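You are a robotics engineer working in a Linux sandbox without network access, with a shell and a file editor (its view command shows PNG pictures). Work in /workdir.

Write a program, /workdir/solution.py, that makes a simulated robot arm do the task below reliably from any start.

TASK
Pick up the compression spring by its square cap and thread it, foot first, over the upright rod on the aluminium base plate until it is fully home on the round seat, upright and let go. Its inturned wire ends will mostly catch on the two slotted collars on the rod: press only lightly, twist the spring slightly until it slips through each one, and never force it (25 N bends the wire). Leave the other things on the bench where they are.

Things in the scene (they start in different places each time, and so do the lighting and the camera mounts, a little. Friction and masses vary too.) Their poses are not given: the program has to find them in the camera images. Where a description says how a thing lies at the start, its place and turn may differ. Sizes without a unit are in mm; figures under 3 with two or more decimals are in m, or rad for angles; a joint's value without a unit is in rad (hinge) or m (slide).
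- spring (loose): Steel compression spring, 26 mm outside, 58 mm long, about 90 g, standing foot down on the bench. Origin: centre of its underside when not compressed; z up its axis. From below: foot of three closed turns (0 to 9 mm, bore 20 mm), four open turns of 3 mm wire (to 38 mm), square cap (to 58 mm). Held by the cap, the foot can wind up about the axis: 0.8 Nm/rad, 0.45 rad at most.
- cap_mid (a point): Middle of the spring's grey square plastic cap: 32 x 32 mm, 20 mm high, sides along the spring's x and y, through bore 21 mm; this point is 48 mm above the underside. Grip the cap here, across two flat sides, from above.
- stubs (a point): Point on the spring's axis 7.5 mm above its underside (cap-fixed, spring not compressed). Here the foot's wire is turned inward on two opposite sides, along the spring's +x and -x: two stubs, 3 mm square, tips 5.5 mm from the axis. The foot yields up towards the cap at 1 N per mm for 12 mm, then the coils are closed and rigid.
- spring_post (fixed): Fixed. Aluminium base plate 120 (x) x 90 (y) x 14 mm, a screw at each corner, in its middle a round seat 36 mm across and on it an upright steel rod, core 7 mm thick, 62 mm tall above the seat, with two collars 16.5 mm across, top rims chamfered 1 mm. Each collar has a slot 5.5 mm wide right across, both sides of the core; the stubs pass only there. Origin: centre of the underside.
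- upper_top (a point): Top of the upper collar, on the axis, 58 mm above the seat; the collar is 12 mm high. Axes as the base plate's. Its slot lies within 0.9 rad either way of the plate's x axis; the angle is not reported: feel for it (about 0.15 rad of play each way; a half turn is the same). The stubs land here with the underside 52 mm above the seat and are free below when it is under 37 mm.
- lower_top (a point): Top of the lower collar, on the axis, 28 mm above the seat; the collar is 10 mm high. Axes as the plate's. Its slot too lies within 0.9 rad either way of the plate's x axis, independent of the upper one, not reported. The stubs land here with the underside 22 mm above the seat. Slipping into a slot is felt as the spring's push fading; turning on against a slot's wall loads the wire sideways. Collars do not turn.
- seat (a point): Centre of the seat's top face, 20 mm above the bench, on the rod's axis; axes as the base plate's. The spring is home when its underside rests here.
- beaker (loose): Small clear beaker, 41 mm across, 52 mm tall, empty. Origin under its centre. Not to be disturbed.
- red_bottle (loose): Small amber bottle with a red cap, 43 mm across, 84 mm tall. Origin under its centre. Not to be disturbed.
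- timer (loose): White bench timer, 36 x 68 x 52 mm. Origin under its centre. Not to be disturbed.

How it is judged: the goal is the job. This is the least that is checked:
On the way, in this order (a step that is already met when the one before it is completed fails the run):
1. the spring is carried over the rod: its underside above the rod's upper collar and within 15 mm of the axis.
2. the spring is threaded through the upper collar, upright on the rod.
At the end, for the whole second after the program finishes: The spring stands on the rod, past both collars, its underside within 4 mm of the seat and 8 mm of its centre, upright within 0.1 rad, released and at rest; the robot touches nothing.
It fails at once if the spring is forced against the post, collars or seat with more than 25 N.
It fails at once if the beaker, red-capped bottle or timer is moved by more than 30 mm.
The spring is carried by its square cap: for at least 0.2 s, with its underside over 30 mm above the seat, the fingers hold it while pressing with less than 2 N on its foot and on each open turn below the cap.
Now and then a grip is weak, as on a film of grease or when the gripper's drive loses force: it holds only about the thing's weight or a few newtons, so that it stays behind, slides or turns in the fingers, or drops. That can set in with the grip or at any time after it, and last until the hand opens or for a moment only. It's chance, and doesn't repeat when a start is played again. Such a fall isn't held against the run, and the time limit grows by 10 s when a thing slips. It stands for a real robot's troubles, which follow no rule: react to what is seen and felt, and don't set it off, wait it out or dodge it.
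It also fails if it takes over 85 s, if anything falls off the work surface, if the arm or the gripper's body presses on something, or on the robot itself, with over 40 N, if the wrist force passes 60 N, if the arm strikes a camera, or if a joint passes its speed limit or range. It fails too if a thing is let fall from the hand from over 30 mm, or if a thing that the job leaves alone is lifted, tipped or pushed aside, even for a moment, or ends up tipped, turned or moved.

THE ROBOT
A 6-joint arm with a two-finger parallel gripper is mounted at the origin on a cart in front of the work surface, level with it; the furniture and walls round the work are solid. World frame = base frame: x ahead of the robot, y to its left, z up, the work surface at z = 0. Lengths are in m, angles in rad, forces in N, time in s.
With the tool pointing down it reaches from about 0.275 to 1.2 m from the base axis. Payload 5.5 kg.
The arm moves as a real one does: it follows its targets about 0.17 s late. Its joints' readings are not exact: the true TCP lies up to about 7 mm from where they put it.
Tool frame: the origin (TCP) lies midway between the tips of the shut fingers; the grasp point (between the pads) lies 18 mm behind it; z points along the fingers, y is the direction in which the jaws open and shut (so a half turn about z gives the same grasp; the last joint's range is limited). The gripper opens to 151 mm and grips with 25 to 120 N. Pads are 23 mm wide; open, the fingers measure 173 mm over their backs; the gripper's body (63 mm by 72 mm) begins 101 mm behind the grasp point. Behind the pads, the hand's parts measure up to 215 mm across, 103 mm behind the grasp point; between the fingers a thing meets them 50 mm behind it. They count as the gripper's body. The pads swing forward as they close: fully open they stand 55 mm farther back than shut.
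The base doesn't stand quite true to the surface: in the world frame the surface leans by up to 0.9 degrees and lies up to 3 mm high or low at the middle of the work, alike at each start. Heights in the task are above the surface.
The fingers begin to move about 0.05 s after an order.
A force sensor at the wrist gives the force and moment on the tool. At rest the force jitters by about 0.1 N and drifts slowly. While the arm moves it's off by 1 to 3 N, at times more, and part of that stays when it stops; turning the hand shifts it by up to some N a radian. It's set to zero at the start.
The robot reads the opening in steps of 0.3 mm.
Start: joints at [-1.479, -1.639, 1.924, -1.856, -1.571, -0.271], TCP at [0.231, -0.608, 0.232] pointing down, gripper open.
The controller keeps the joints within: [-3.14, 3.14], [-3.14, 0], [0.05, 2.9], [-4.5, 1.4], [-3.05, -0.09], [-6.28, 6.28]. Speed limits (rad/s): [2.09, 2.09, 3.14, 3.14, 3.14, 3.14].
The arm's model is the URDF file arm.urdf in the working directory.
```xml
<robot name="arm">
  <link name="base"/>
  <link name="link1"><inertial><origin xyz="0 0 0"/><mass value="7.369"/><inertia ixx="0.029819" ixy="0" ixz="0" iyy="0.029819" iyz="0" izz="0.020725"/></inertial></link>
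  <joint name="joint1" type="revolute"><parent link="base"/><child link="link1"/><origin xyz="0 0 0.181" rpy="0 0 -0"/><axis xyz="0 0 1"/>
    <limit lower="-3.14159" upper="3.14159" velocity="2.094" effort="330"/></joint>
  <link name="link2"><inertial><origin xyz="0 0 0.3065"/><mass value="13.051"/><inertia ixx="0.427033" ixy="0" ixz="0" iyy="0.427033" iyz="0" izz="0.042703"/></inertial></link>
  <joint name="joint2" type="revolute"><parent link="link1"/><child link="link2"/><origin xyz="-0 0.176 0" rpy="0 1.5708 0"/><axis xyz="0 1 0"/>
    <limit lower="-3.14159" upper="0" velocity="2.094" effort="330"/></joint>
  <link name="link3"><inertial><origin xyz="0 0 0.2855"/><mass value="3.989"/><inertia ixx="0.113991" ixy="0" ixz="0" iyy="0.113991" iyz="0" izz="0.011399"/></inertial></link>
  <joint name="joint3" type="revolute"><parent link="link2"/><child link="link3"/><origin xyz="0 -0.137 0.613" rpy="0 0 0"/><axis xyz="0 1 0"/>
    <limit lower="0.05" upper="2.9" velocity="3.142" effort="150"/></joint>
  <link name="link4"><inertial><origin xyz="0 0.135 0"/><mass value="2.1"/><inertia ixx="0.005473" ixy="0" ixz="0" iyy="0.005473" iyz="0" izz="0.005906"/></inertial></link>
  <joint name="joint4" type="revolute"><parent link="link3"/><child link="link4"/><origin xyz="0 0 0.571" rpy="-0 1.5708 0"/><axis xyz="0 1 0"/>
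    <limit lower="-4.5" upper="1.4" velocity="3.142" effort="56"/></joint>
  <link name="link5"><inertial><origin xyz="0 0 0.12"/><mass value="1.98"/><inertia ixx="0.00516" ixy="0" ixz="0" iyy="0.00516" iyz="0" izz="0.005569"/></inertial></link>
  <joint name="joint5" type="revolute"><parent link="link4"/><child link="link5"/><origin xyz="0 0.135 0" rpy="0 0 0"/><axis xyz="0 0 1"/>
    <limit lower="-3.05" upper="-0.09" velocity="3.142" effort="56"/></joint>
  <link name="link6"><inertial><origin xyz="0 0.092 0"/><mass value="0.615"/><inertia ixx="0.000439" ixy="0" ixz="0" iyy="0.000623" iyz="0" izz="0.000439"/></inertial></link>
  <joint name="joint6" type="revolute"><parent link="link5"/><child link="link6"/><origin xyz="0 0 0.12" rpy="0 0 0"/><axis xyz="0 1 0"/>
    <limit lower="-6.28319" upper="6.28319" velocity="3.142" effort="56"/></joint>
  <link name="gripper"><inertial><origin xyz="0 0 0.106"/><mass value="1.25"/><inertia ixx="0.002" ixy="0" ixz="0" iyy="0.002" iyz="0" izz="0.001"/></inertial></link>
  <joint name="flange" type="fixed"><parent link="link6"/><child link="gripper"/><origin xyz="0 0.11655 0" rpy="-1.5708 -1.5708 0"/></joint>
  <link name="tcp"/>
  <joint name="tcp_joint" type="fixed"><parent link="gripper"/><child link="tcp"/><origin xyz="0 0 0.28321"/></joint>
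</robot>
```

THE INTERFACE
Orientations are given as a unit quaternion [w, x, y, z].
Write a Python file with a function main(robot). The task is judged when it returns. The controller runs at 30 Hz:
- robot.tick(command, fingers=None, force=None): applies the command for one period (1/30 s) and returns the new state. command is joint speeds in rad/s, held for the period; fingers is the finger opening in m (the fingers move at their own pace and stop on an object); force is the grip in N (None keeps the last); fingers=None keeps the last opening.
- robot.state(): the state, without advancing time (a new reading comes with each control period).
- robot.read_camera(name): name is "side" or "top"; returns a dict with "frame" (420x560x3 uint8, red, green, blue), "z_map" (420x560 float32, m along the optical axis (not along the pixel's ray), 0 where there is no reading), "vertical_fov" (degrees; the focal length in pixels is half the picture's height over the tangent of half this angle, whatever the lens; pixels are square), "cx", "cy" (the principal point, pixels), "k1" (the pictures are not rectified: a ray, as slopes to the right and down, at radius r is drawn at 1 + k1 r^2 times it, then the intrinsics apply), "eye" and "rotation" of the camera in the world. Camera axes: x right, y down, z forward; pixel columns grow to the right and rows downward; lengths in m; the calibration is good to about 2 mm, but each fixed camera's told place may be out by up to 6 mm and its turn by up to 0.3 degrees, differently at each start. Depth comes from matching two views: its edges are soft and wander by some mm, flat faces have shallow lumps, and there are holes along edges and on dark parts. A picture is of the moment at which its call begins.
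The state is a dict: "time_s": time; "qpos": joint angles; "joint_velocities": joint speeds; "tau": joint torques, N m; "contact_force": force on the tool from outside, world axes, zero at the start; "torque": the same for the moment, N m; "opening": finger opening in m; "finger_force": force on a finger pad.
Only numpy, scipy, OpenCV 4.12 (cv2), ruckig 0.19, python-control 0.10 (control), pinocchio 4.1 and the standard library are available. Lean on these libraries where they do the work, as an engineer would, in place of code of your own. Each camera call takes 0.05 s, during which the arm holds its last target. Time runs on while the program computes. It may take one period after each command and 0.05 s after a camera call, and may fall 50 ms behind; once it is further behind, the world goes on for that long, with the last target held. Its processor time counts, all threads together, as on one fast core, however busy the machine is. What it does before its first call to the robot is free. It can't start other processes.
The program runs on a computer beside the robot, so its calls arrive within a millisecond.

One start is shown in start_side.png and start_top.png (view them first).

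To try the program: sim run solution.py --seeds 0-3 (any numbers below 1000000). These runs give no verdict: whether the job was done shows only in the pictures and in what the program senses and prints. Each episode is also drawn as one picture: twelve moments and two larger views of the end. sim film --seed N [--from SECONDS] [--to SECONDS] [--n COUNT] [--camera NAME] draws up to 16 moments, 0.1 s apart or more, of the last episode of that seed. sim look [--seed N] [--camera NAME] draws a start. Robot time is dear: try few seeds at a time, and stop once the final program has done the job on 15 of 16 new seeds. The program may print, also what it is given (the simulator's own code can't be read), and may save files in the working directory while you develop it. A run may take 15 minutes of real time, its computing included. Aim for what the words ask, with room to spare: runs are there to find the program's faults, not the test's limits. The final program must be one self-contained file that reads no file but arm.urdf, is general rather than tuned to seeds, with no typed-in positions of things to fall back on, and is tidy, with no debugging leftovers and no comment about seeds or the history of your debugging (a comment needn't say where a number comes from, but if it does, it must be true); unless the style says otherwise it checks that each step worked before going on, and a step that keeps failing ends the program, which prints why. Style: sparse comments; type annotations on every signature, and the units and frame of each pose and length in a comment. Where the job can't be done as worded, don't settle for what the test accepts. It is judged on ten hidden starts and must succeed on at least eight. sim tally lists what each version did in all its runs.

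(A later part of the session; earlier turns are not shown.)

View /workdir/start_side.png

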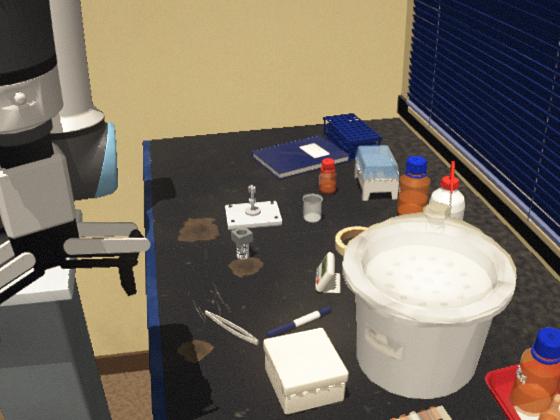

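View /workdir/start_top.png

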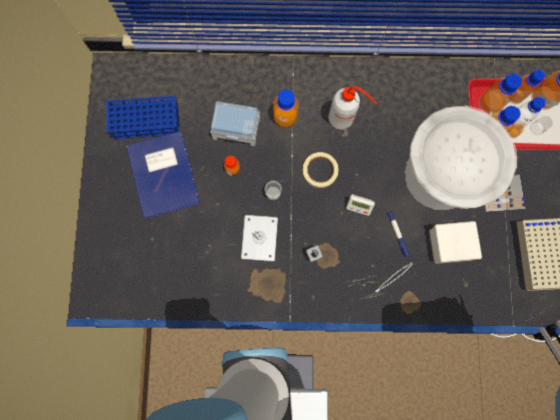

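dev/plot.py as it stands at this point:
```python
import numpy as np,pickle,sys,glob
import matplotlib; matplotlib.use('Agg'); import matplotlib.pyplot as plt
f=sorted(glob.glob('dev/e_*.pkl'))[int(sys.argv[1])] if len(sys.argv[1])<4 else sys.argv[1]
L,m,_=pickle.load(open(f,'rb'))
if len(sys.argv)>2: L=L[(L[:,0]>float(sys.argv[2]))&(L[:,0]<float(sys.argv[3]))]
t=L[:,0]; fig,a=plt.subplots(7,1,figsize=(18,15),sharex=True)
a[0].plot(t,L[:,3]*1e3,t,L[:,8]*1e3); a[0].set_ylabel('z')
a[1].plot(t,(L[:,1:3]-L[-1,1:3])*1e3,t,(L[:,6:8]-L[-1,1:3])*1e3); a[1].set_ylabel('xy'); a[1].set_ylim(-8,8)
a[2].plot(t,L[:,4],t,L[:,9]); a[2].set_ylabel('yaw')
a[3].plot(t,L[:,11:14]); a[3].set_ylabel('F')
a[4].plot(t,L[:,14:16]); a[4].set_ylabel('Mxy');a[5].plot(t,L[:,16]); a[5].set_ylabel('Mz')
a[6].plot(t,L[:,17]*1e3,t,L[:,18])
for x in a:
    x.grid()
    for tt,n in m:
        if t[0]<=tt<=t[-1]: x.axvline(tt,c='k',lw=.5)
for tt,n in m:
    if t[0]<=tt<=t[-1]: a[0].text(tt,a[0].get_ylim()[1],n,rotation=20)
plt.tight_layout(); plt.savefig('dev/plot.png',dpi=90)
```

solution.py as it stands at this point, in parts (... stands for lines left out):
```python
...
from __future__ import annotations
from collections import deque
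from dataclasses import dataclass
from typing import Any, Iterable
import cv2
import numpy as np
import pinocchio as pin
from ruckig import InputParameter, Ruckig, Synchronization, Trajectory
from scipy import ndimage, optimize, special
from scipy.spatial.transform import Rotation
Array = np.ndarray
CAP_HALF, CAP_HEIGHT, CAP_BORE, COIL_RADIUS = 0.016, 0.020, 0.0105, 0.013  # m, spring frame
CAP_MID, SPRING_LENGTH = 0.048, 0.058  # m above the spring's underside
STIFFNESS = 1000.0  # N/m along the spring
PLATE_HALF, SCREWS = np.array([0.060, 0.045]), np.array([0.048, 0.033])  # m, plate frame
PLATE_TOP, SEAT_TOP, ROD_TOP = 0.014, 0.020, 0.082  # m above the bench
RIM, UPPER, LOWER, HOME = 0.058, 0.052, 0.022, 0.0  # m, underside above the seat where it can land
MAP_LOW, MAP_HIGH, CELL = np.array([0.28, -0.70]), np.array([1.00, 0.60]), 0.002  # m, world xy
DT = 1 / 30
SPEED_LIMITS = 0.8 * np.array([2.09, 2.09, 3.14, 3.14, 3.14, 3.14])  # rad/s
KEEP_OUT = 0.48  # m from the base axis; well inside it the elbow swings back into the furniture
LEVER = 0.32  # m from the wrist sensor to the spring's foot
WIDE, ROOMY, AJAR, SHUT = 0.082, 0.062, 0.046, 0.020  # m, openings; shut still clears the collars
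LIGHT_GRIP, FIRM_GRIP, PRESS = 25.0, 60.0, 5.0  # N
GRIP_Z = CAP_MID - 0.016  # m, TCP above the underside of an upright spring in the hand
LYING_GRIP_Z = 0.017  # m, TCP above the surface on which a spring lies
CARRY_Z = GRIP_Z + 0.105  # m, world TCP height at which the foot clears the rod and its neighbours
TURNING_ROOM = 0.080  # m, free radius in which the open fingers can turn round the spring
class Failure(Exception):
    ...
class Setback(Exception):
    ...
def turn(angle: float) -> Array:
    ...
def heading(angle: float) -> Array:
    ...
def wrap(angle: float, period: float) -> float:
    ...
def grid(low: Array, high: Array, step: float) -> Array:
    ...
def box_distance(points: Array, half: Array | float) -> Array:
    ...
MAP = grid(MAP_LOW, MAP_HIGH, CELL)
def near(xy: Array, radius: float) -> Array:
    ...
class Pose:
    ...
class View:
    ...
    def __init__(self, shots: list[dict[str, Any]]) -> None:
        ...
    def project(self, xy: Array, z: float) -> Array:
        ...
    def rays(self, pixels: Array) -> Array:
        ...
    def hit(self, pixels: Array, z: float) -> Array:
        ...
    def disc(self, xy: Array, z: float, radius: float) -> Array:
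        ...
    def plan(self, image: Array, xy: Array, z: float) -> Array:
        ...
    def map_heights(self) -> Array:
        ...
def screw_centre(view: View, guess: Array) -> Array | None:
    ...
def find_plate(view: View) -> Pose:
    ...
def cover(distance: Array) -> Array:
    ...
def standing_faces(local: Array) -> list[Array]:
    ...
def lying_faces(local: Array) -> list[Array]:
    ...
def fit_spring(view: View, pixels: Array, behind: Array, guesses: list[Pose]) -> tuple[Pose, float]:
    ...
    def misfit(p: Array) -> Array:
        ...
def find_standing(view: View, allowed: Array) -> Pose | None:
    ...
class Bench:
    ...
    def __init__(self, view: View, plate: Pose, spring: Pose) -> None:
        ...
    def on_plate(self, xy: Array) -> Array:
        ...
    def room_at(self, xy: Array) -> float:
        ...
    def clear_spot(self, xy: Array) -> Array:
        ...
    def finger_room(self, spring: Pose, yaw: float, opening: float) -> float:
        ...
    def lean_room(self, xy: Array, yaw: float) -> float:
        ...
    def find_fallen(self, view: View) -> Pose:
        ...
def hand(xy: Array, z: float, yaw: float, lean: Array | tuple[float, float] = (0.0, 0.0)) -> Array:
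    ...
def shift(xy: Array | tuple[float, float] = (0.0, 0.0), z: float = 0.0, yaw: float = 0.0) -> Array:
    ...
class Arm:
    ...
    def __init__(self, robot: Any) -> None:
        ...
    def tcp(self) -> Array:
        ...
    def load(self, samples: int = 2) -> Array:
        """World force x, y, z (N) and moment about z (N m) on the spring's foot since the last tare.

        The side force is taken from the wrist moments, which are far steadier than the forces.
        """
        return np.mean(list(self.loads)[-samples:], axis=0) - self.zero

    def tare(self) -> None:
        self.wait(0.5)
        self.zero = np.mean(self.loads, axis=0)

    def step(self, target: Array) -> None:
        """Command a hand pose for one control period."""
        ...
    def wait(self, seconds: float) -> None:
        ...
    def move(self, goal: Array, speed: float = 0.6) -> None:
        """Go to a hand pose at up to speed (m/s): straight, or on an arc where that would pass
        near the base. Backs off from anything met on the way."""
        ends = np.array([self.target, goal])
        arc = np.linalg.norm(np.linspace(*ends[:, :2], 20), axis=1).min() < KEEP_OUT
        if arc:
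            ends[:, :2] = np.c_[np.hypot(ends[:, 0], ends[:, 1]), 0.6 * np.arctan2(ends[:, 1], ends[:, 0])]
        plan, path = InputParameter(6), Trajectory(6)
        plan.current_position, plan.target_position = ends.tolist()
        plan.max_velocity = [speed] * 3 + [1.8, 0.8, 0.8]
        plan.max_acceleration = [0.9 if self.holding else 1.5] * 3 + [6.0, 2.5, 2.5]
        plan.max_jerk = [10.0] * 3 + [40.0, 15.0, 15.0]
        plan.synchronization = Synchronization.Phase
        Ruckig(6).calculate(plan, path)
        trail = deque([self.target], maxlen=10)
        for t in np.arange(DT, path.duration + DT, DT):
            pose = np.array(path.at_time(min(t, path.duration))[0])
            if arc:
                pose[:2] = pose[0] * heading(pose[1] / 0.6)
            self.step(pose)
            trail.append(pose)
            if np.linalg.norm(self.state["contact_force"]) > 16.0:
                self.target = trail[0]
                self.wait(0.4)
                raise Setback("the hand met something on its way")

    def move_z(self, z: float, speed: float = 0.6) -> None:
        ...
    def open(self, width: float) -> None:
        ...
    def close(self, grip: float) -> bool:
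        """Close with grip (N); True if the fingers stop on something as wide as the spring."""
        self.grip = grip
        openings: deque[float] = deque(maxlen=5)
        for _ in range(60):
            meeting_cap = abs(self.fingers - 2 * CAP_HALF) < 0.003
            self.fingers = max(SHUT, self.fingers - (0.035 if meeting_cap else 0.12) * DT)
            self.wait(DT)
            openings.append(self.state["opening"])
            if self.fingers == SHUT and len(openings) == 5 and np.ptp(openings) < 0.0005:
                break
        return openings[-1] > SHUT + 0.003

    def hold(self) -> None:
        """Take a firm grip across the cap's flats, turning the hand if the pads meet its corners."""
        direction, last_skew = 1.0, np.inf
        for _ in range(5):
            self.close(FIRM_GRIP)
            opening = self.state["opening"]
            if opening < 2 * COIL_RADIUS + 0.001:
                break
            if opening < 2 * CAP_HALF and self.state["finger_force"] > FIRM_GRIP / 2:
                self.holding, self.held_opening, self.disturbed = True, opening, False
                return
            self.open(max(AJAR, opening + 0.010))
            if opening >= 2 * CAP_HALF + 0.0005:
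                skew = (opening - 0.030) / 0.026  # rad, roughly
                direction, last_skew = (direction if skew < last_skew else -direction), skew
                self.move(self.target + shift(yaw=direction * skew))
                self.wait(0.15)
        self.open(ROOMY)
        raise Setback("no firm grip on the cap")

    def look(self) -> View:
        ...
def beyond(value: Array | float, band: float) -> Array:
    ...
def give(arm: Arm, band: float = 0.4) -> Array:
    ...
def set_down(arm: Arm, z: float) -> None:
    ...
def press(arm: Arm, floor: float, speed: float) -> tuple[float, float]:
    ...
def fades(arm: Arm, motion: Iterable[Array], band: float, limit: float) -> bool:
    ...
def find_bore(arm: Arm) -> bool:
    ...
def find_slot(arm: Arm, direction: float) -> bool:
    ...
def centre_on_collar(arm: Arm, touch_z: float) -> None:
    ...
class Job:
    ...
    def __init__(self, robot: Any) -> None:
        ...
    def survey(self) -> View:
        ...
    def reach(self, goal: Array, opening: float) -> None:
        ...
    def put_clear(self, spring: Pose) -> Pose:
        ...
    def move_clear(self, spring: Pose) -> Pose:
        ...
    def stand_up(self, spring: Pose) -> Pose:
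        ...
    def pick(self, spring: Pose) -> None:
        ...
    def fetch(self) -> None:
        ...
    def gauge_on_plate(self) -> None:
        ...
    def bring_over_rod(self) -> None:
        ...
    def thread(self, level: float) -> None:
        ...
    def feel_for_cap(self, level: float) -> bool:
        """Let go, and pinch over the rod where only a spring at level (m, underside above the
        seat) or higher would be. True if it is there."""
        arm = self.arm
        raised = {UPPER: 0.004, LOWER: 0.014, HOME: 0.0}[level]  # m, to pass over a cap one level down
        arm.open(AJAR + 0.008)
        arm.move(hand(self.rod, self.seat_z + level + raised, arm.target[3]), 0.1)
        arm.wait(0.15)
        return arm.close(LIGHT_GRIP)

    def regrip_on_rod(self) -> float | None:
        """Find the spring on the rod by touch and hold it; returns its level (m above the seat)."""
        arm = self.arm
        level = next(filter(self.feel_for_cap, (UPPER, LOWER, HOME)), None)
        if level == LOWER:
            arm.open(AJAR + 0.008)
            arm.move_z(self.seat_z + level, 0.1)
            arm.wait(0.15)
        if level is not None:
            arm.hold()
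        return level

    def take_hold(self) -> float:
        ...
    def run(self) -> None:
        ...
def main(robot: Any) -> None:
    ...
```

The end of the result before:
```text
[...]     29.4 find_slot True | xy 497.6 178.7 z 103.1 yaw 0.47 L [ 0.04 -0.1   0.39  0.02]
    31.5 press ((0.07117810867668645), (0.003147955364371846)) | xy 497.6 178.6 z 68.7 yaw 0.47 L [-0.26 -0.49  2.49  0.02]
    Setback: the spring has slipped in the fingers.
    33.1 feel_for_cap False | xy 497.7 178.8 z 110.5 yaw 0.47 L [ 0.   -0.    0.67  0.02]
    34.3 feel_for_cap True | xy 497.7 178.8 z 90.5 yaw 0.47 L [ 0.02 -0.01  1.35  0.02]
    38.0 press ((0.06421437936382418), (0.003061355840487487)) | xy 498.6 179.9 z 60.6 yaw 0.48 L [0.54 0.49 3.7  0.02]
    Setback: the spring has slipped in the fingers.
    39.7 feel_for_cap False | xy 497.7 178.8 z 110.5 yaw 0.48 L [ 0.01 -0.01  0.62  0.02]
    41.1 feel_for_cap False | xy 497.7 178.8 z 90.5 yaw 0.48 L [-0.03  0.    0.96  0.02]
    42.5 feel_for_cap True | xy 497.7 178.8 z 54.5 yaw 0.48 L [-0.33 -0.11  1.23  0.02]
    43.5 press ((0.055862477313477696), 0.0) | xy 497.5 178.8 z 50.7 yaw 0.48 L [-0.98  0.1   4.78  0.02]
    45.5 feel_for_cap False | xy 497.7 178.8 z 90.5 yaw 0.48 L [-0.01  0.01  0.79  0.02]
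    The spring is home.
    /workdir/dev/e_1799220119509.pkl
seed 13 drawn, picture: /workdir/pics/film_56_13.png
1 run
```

```bash
cd /workdir; python3 dev/plot.py dev/e_1799220128638.pkl 18 34; cp dev/plot.png dev/p1.png; python3 dev/plot.py dev/e_1799220126427.pkl 25 45; sim film --seed 11 --from 18.8 --to 26.3 --n 16; python3 - <<'E'
import cv2,glob,numpy as np,os
a=cv2.imread('pics/film_57_11.png')[675:,600:][130:290,190:350]; a=cv2.resize(a,(800,800),interpolation=cv2.INTER_CUBIC)
b=cv2.imread(max(glob.glob('pics/part*'),key=os.path.getmtime))
t=[cv2.resize(b[225*i+75:225*i+125,300*j+100:300*j+150],(200,200),interpolation=cv2.INTER_CUBIC) for i in range(4) for j in range(4)]
cv2.imwrite('dev/a.png',np.hstack([a,np.vstack([np.hstack(t[4*i:4*i+4]) for i in range(4)])]))
E
```

View /workdir/dev/a.png

View /workdir/dev/p1.png

View /workdir/dev/plot.png

```text
picture: /workdir/pics/part_3_11.png
```

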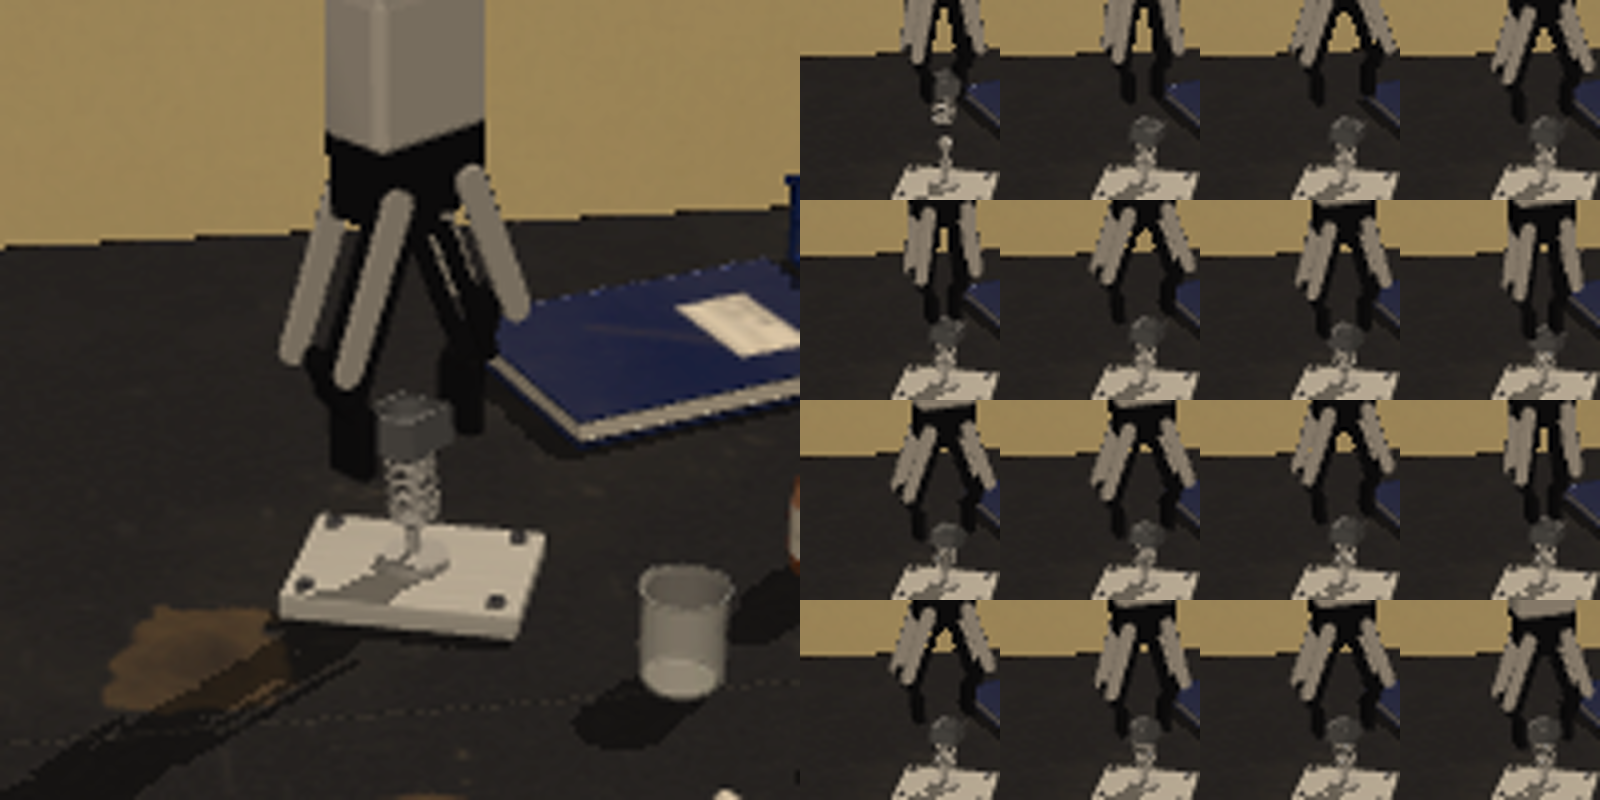

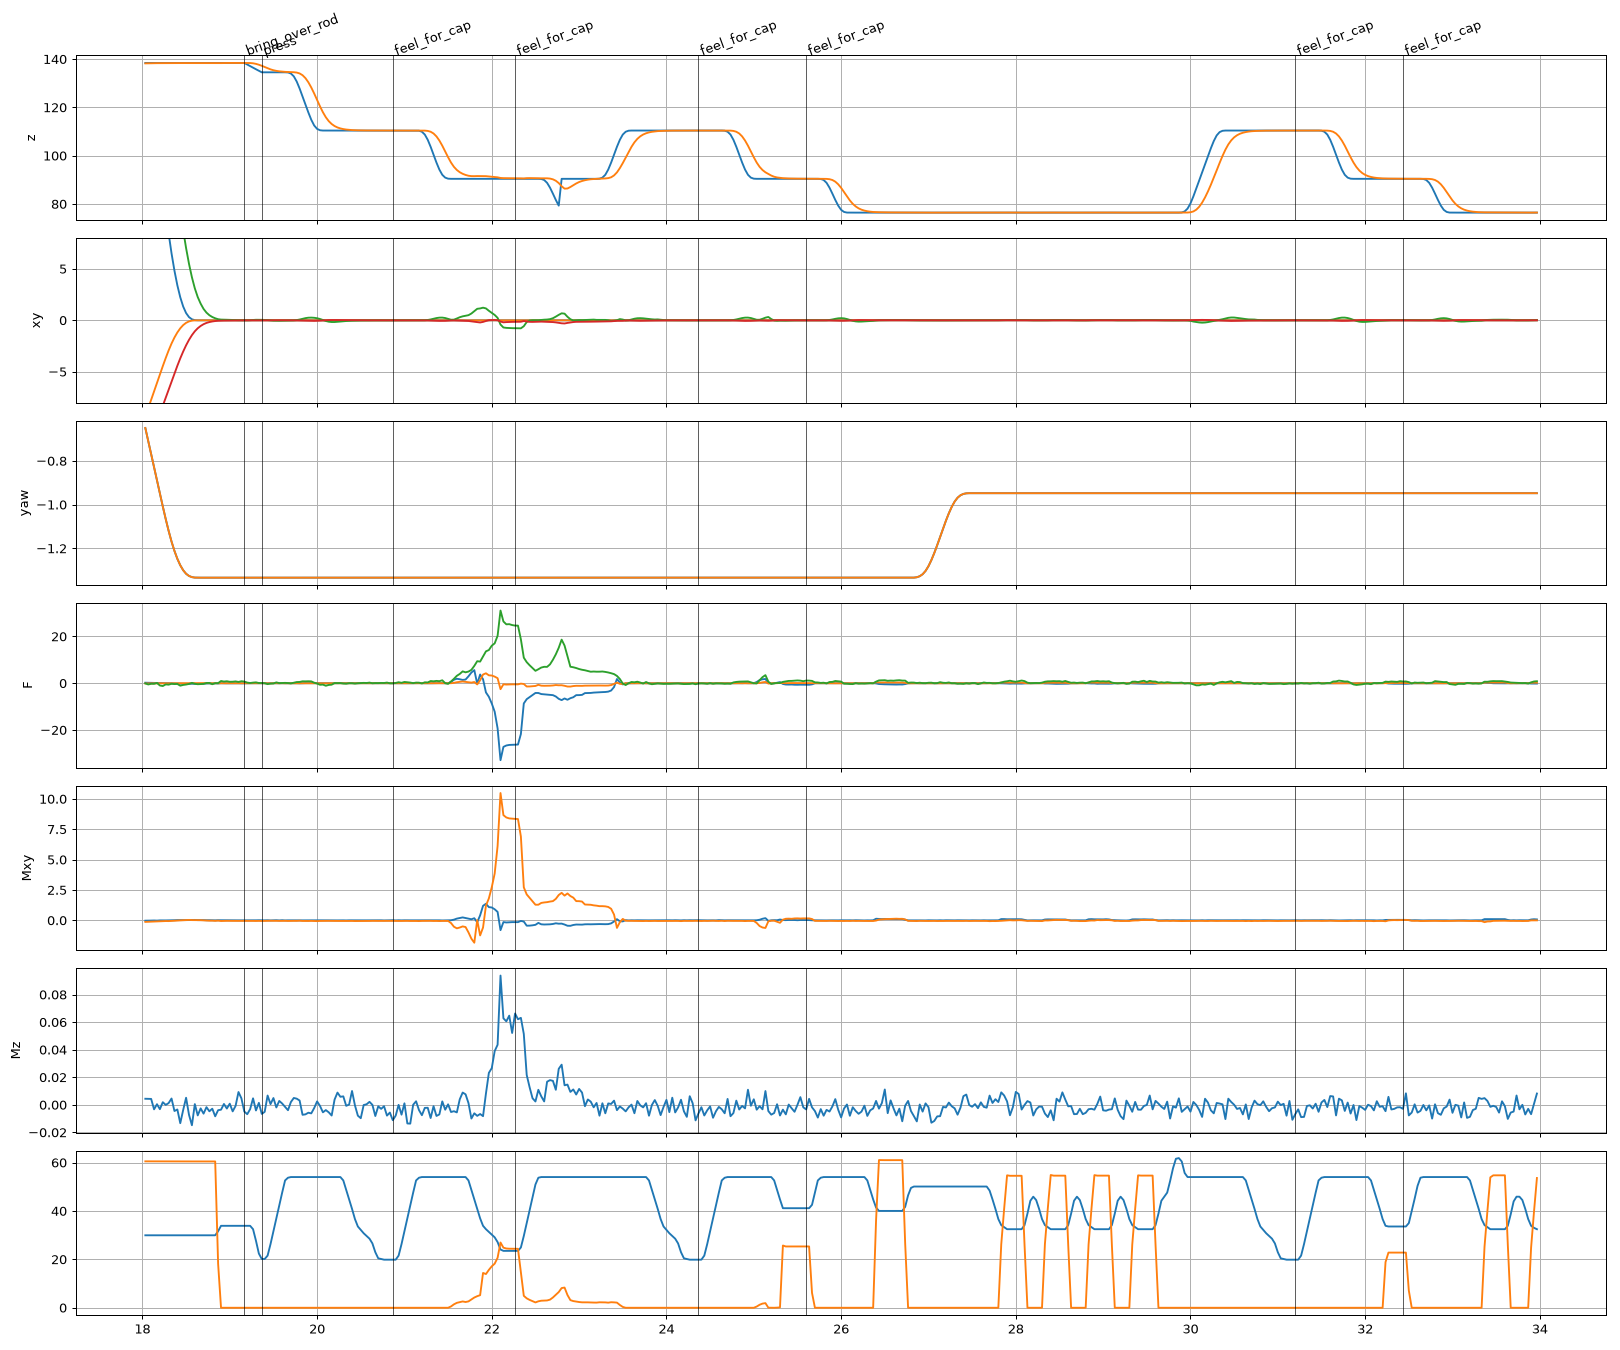

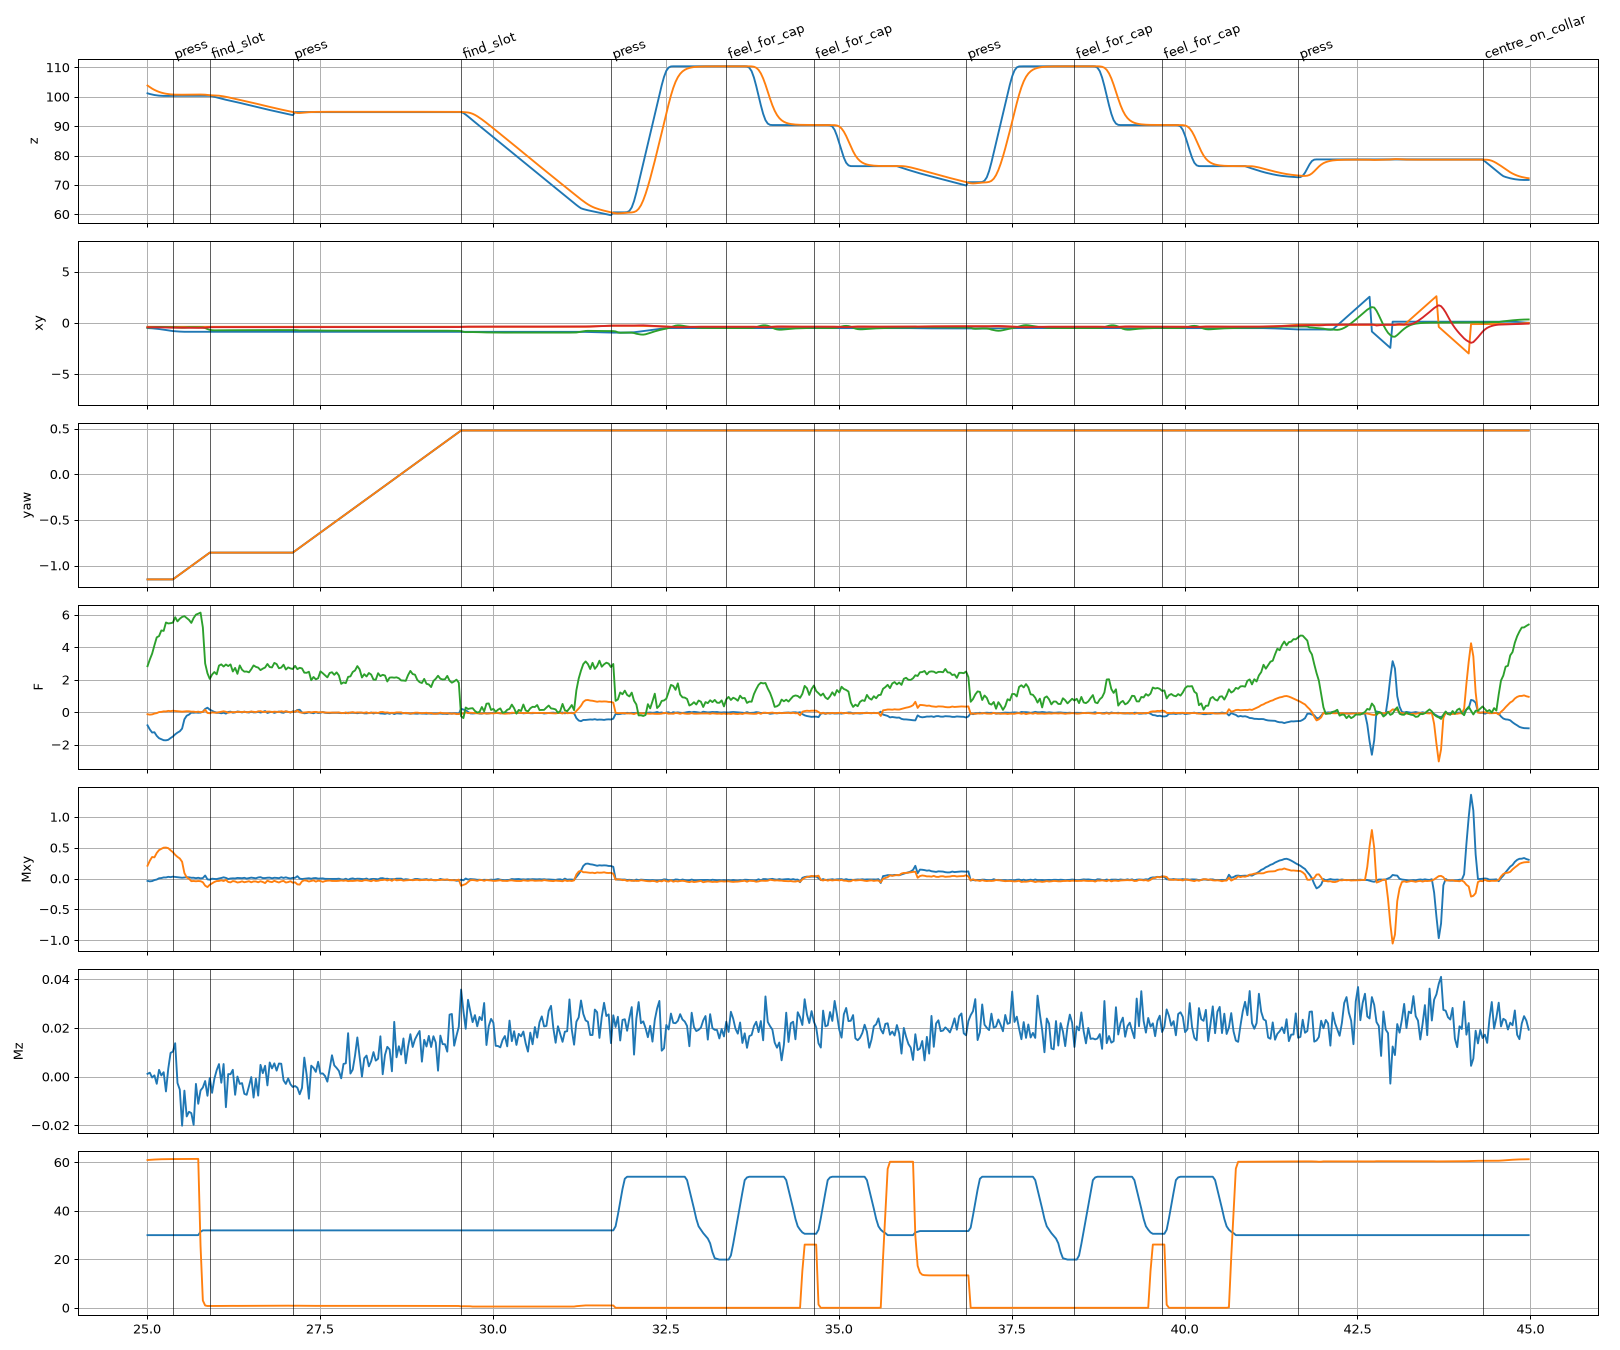

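```bash
cd /workdir; python3 - <<'E'
exec(open('dev/rep.py').read())
rep('''            if opening < 2 * CAP_HALF and self.state["finger_force"] > FIRM_GRIP / 2:
''','''            strong = self.state["finger_force"] > FIRM_GRIP / 2
            if strong and opening < 2 * CAP_HALF:
''')
rep('''            self.open(max(AJAR, opening + 0.010))
            if opening >= 2 * CAP_HALF + 0.0005:
''','''            self.open(opening + 0.014)
            if strong:
''')
rep('''        arm.open(AJAR + 0.008)
        arm.move(hand(self.rod''','''        arm.open(WIDE - 0.010)
        arm.move(hand(self.rod''')
rep('''            arm.open(AJAR + 0.008)
''','''            arm.open(WIDE - 0.010)
''')
rep('''            if np.linalg.norm(self.state["contact_force"]) > 16.0:
''','''            if self.obstructed():
''')
rep('''    def tare(self)''','''    def obstructed(self) -> bool:
        return np.linalg.norm(self.state["contact_force"]) > 15.0

    def tare(self)''')
rep('''        self.grip = grip
''','''        self.grip, start = grip, self.fingers
''')
rep('''            openings.append(self.state["opening"])
''','''            if self.obstructed():
                self.open(start)
                raise Setback("a finger met something while closing")
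            openings.append(self.state["opening"])
''')
E
. dev/mk.sh
mk over "GAP=.034;DUR=.4;DELAY=1.9;_arm_at(Job,'bring_over_rod',1)"
sim run dev/over.py --seeds 11 | grep -v find_standing
cat solution.py dev/hook.py > dev/run.py; sim run dev/run.py --seeds 100-107 > dev/o1; grep -v -e find_standing -e centre_on -e drawn -e printed dev/o1 | cut -c1-150
```

```text
seed 11: ran (30.07 s, 0.28 s of it while the program computed)
  peaks (forces smoothed over 0.04 s; joint_speed as a share of its limit): {'wrist_N': 5.97, 'joint_speed': 0.59}
  printed:
    12.3 pick None | xy 481.2 -124.0 z 32.0 yaw 0.28 L [-0.13  0.24  0.77 -0.01]
    16.8 press ((0.04843257168325589), 0.0) | xy 570.3 40.8 z 41.6 yaw -0.33 L [-1.79  0.32  6.7   0.01]
    18.7 INJECT
    19.1 bring_over_rod None | xy 530.8 54.5 z 138.4 yaw -1.33 L [-0.   -0.01  0.03 -0.  ]
    19.3 press EXC Setback('the spring has left the fingers') | xy 530.8 54.5 z 135.1 yaw -1.33 L [ 0.01  0.01  0.08 -0.  ]
    Setback: the spring has left the fingers.
    21.0 feel_for_cap False | xy 530.8 54.5 z 110.4 yaw -1.33 L [-0.51 -0.46  1.43 -0.01]
    22.5 feel_for_cap True | xy 530.8 54.5 z 90.4 yaw -1.33 L [-0.13  0.25  0.38 -0.  ]
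    25.8 press ((0.057863554527283693), 0.0) | xy 531.7 55.4 z 51.7 yaw -1.34 L [-0.48  0.68  5.67 -0.01]
    28.0 feel_for_cap False | xy 530.8 54.5 z 90.4 yaw -1.34 L [-0.01  0.01 -0.29  0.  ]
    The spring is home.
    /workdir/dev/e_1799220224199.pkl
seed 11 drawn, picture: /workdir/pics/film_60_11.png
1 run
seed 100: ran (36.24 s, 0.31 s of it while the program computed)
  peaks (forces smoothed over 0.04 s; joint_speed as a share of its limit): {'wrist_N': 5.68, 'joint_speed': 0.72}
    12.0 pick None | xy 533.6 -190.0 z 32.0 yaw -0.38 L [-0.19  0.16  0.86 -0.01]
    16.6 press ((0.048727467541972595), 0.0) | xy 628.9 16.2 z 42.1 yaw -0.32 L [-1.66  0.47  6.49  0.  ]
    18.9 bring_over_rod None | xy 589.3 29.3 z 138.7 yaw -1.32 L [0.   0.   0.06 0.  ]
    23.1 press ((0.07693476457065945), 0.0) | xy 589.4 29.7 z 71.2 yaw -1.32 L [-1.34  0.36  5.4   0.  ]
    27.0 press ((0.07697118464541275), 0.0) | xy 591.0 30.2 z 70.9 yaw -1.32 L [-1.63  0.2   5.79  0.01]
    30.4 find_slot True | xy 590.9 30.2 z 70.9 yaw 0.59 L [ 0.57  0.08  2.32 -0.  ]
    32.0 press ((0.055031588828950685), 0.0) | xy 590.7 30.3 z 49.1 yaw 0.59 L [-1.39  0.45  5.62  0.01]
    34.2 feel_for_cap False | xy 591.3 30.2 z 90.7 yaw 0.59 L [-0.    0.02  0.9  -0.  ]
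    The spring is home.
    /workdir/dev/e_1799220282574.pkl
seed 101: ran (40.68 s, 0.31 s of it while the program computed)
  peaks (forces smoothed over 0.04 s; joint_speed as a share of its limit): {'wrist_N': 5.87, 'joint_speed': 0.57}
    12.2 pick None | xy 384.1 -179.9 z 32.0 yaw 0.23 L [-0.1   0.33  0.61 -0.01]
    17.2 press ((0.049192697766754716), 0.0) | xy 577.4 92.7 z 42.3 yaw 0.06 L [-1.63  0.14  6.68  0.01]
    19.5 bring_over_rod None | xy 535.7 90.1 z 139.2 yaw -0.94 L [ 0.01 -0.01  0.06 -0.  ]
    21.9 press ((0.10640115820291929), 0.0) | xy 536.1 89.9 z 100.7 yaw -0.94 L [-1.33 -0.02  5.26 -0.01]
    25.7 press ((0.1065113193924982), 0.0) | xy 537.9 89.3 z 100.9 yaw -0.94 L [-0.33 -0.78  5.08  0.01]
    26.0 find_slot True | xy 537.9 89.3 z 100.9 yaw -0.77 L [ 0.11  0.25 -0.13 -0.  ]
    27.9 press ((0.07706854598820109), 0.0) | xy 537.7 89.4 z 70.8 yaw -0.77 L [-1.65  0.28  6.03 -0.  ]
    31.6 press ((0.07720813336949749), 0.0) | xy 537.9 89.8 z 71.0 yaw -0.77 L [-1.6   0.04  5.87 -0.  ]
    34.9 find_slot True | xy 537.8 89.7 z 71.0 yaw 1.02 L [1.15 1.67 0.29 0.  ]
    36.4 press ((0.055014984850916604), 0.0) | xy 537.7 89.9 z 48.8 yaw 1.02 L [-1.52  0.22  5.9  -0.  ]
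    38.6 feel_for_cap False | xy 538.1 89.8 z 91.2 yaw 1.02 L [-0.    0.02  0.8  -0.01]
    The spring is home.
    /workdir/dev/e_1799220278772.pkl
seed 102: ran (43.26 s, 0.36 s of it while the program computed)
  peaks (forces smoothed over 0.04 s; joint_speed as a share of its limit): {'wrist_N': 6.07, 'joint_speed': 0.57}
    12.7 pick None | xy 451.3 -139.0 z 32.0 yaw 0.41 L [-0.2   0.27  0.76  0.  ]
    17.6 press ((0.04893425063518222), 0.0) | xy 459.6 129.4 z 42.1 yaw -0.14 L [-1.7   0.06  6.6   0.01]
    19.9 bring_over_rod None | xy 418.3 135.4 z 138.9 yaw -1.14 L [ 0.01  0.01 -0.01 -0.  ]
    22.7 press ((0.10717159779457328), 0.0) | xy 420.0 135.0 z 101.7 yaw -1.14 L [-1.2   0.19  5.13  0.01]
    26.5 press ((0.10717043819946402), 0.0) | xy 421.6 134.6 z 101.2 yaw -1.14 L [-1.51  0.01  5.62  0.01]
    29.8 find_slot True | xy 421.6 134.6 z 101.2 yaw 0.65 L [-0.65  1.71  0.86  0.  ]
    31.7 press ((0.07712188903806143), 0.0) | xy 421.3 134.7 z 70.9 yaw 0.65 L [-1.56  0.2   5.98 -0.  ]
    35.4 press ((0.07699131352180427), 0.0) | xy 421.4 135.0 z 70.9 yaw 0.65 L [-1.55 -0.02  5.8   0.  ]
    37.5 find_slot True | xy 421.4 135.0 z 70.9 yaw -0.46 L [ 0.23  0.44  2.34 -0.01]
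    39.0 press ((0.055081700488612106), 0.0) | xy 421.2 135.2 z 49.0 yaw -0.46 L [-1.4   0.07  5.75  0.01]
    41.2 feel_for_cap False | xy 421.7 135.1 z 90.9 yaw -0.46 L [-0.    0.02  0.49  0.  ]
    The spring is home.
    /workdir/dev/e_1799220280966.pkl
seed 103: ran (40.43 s, 0.27 s of it while the program computed)
  peaks (forces smoothed over 0.04 s; joint_speed as a share of its limit): {'wrist_N': 6.15, 'joint_speed': 0.58}
    12.8 pick None | xy 436.0 -114.6 z 32.0 yaw -0.57 L [-0.17  0.2   0.62 -0.  ]
    17.5 press ((0.04827007818013211), 0.0) | xy 493.1 66.4 z 41.5 yaw 0.25 L [-1.85  0.46  6.65  0.01]
    19.8 bring_over_rod None | xy 452.7 55.9 z 138.3 yaw -0.75 L [-0.01  0.01 -0.11  0.  ]
    22.1 press ((0.10644240672044918), 0.0) | xy 452.4 55.9 z 100.3 yaw -0.75 L [-1.57  0.4   5.88 -0.  ]
    26.0 press ((0.10647948009296046), 0.0) | xy 453.9 56.1 z 100.7 yaw -0.75 L [-1.44  0.04  5.5  -0.01]
    28.4 find_slot True | xy 453.8 56.2 z 100.7 yaw 0.57 L [ 0.14 -0.54  2.19  0.01]
    30.4 press ((0.07611115567276355), 0.0) | xy 453.6 56.2 z 70.2 yaw 0.57 L [-1.57  0.5   5.71  0.01]
    34.0 press ((0.07621853513376914), 0.0) | xy 453.8 55.1 z 70.4 yaw 0.57 L [-1.46  0.07  5.46  0.  ]
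    34.6 find_slot True | xy 453.7 55.0 z 70.4 yaw 0.22 L [ 0.31 -0.33  2.52  0.01]
    36.2 press ((0.05436974554957031), 0.0) | xy 453.5 55.1 z 48.4 yaw 0.22 L [-1.53  0.49  5.7   0.01]
    38.4 feel_for_cap False | xy 454.1 55.1 z 90.3 yaw 0.22 L [-0.05  0.01  0.62 -0.  ]
    The spring is home.
    /workdir/dev/e_1799220278947.pkl
seed 104: ran (45.13 s, 0.29 s of it while the program computed)
  peaks (forces smoothed over 0.04 s; joint_speed as a share of its limit): {'wrist_N': 6.05, 'joint_speed': 0.57}
    12.9 pick None | xy 436.2 -89.3 z 32.0 yaw 0.37 L [-0.22  0.24  0.8  -0.  ]
    17.8 press ((0.04916437283151645), 0.0) | xy 550.2 180.6 z 42.4 yaw -0.26 L [-1.7  -0.14  6.48  0.01]
    20.1 bring_over_rod None | xy 509.8 191.5 z 139.2 yaw -1.26 L [-0.    0.01 -0.    0.  ]
    22.9 press ((0.10764414276426476), 0.0) | xy 511.5 191.8 z 102.4 yaw -1.26 L [-1.15 -0.13  4.74  0.  ]
    26.9 press ((0.10745422522238039), 0.0) | xy 513.4 191.8 z 101.4 yaw -1.26 L [-1.63 -0.18  5.76  0.01]
    28.9 find_slot True | xy 513.3 191.8 z 101.4 yaw -0.12 L [ 0.31  0.1  -0.02  0.01]
    30.9 press ((0.07738396450985045), 0.0) | xy 513.0 191.8 z 71.4 yaw -0.12 L [-1.59 -0.08  5.55  0.  ]
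    34.6 press ((0.07721170440352618), 0.0) | xy 513.0 191.8 z 71.3 yaw -0.12 L [-1.57 -0.37  5.67 -0.  ]
    39.4 find_slot True | xy 512.9 191.9 z 71.3 yaw -2.75 L [ 0.79 -1.49  0.19 -0.01]
    40.9 press ((0.05566842826035063), 0.0) | xy 512.7 191.8 z 49.5 yaw -2.75 L [-1.48  0.11  5.94  0.  ]
    43.1 feel_for_cap False | xy 513.3 191.9 z 91.2 yaw -2.75 L [ 0.   -0.    0.62 -0.01]
    The spring is home.
    /workdir/dev/e_1799220336970.pkl
seed 105: ran (49.65 s, 0.28 s of it while the program computed)
  peaks (forces smoothed over 0.04 s; joint_speed as a share of its limit): {'wrist_N': 6.01, 'joint_speed': 0.63}
    7.4 put_clear Pose(xy=([ 0.526, -0.202]), yaw=(0.65645688563106), support=0.0, lying=False) | xy 526.0 -202.0 z 35.9 yaw -0.91 L [-0.    0.01  1.0
    7.4 move_clear Pose(xy=([ 0.526, -0.202]), yaw=(0.65645688563106), support=0.0, lying=False) | xy 526.0 -202.0 z 35.9 yaw -0.91 L [-0.    0.01  1.
    19.4 pick None | xy 526.0 -202.0 z 32.0 yaw 0.66 L [-0.24  0.25  1.57 -0.  ]
    24.5 press ((0.050315214199795566), 0.0) | xy 522.3 239.8 z 43.5 yaw 0.00 L [-1.68 -0.29  6.71  0.  ]
    26.8 bring_over_rod None | xy 480.5 239.8 z 140.3 yaw -1.00 L [ 0.   -0.01 -0.05 -0.  ]
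    29.1 press ((0.10806149662419771), 0.0) | xy 480.2 239.7 z 102.0 yaw -1.00 L [-1.36 -0.13  5.76 -0.01]
    32.9 press ((0.10806542923671936), 0.0) | xy 481.0 240.0 z 102.4 yaw -1.00 L [-1.18 -0.35  5.26 -0.01]
    37.6 find_slot True | xy 481.0 240.0 z 102.4 yaw 1.62 L [ 0.24  0.37  2.37 -0.01]
    39.6 press ((0.07823119601498969), 0.0) | xy 480.7 240.0 z 72.1 yaw 1.62 L [-1.46 -0.15  5.79 -0.01]
    43.3 press ((0.078080887407971), 0.0) | xy 480.9 240.1 z 72.4 yaw 1.62 L [-1.27 -0.33  5.5  -0.02]
    43.9 find_slot True | xy 480.8 240.1 z 72.4 yaw 1.31 L [ 0.54  1.21  0.43 -0.04]
    45.4 press ((0.056581436464191885), 0.0) | xy 480.7 240.2 z 50.3 yaw 1.31 L [-1.37 -0.28  5.87 -0.02]
    47.6 feel_for_cap False | xy 481.1 240.2 z 92.3 yaw 1.31 L [ 0.01  0.01  0.58 -0.02]
    The spring is home.
    /workdir/dev/e_1799220343215.pkl
seed 106: ran (42.13 s, 0.3 s of it while the program computed)
  peaks (forces smoothed over 0.04 s; joint_speed as a share of its limit): {'wrist_N': 6.13, 'joint_speed': 0.57}
    11.9 pick None | xy 496.2 -228.3 z 32.0 yaw 0.20 L [-0.2   0.19  0.64  0.  ]
    16.4 press ((0.047862728411548774), 0.0) | xy 511.7 -68.7 z 40.9 yaw -0.03 L [-1.52  0.82  6.77  0.01]
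    18.7 bring_over_rod None | xy 469.9 -67.5 z 137.9 yaw -1.03 L [-0.   -0.01 -0.02 -0.  ]
    21.0 press ((0.10602654537932492), 0.0) | xy 469.7 -67.3 z 99.9 yaw -1.03 L [-1.28  0.76  5.9   0.  ]
    24.8 press ((0.1061827591067953), 0.0) | xy 470.2 -67.1 z 100.3 yaw -1.03 L [-1.38  0.53  5.55  0.  ]
    25.8 find_slot True | xy 470.2 -67.1 z 100.3 yaw -0.48 L [ 0.49 -0.21  0.13  0.02]
    27.8 press ((0.07596062488238764), 0.0) | xy 469.9 -67.0 z 70.2 yaw -0.48 L [-1.21  0.68  5.47  0.  ]
    31.5 press ((0.07601780486923852), 0.0) | xy 470.1 -67.1 z 70.0 yaw -0.48 L [-1.42  0.42  5.73  0.01]
    36.3 find_slot True | xy 470.0 -67.1 z 70.0 yaw 2.16 L [ 0.38 -0.29  1.91 -0.01]
    37.9 press ((0.05429749444369452), 0.0) | xy 469.9 -66.9 z 48.1 yaw 2.16 L [-1.29  0.69  5.86 -0.01]
    40.1 feel_for_cap False | xy 470.3 -67.1 z 89.9 yaw 2.16 L [-0.01 -0.06  1.03 -0.01]
    The spring is home.
    /workdir/dev/e_1799220334380.pkl
seed 107: ran (39.34 s, 0.28 s of it while the program computed)
  peaks (forces smoothed over 0.04 s; joint_speed as a share of its limit): {'wrist_N': 5.97, 'joint_speed': 0.63}
    12.3 pick None | xy 563.9 -124.2 z 32.0 yaw -0.05 L [-0.17  0.11  0.72 -0.  ]
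    16.9 press ((0.04830668250707388), 0.0) | xy 494.4 70.2 z 41.5 yaw 0.16 L [-1.38  0.35  6.58  0.  ]
    19.2 bring_over_rod None | xy 453.2 63.3 z 138.3 yaw -0.84 L [ 0.   -0.01 -0.07 -0.  ]
    21.5 press ((0.1063208543512274), 0.0) | xy 453.0 63.4 z 100.3 yaw -0.84 L [-1.06  0.3   5.64  0.01]
    25.3 press ((0.10626978446716644), 0.0) | xy 454.1 63.3 z 100.4 yaw -0.84 L [-1.36  0.14  5.52  0.01]
    25.8 find_slot True | xy 454.0 63.3 z 100.4 yaw -0.58 L [0.75 0.45 1.58 0.03]
    27.7 press ((0.07641463156779114), 0.0) | xy 453.9 63.4 z 70.2 yaw -0.58 L [-1.43  0.38  5.93  0.01]
    31.4 press ((0.07633430201678257), 0.0) | xy 454.1 63.5 z 70.5 yaw -0.58 L [-1.37  0.22  5.62  0.01]
    33.5 find_slot True | xy 454.1 63.5 z 70.5 yaw 0.59 L [ 0.6  -0.38  1.62  0.04]
    35.1 press ((0.0546977814640321), 0.0) | xy 454.0 63.4 z 48.3 yaw 0.59 L [-1.2   0.34  6.14  0.02]
    37.3 feel_for_cap False | xy 454.3 63.4 z 90.3 yaw 0.59 L [0.01 0.03 0.55 0.02]
    The spring is home.
    /workdir/dev/e_1799220332049.pkl
8 run
```

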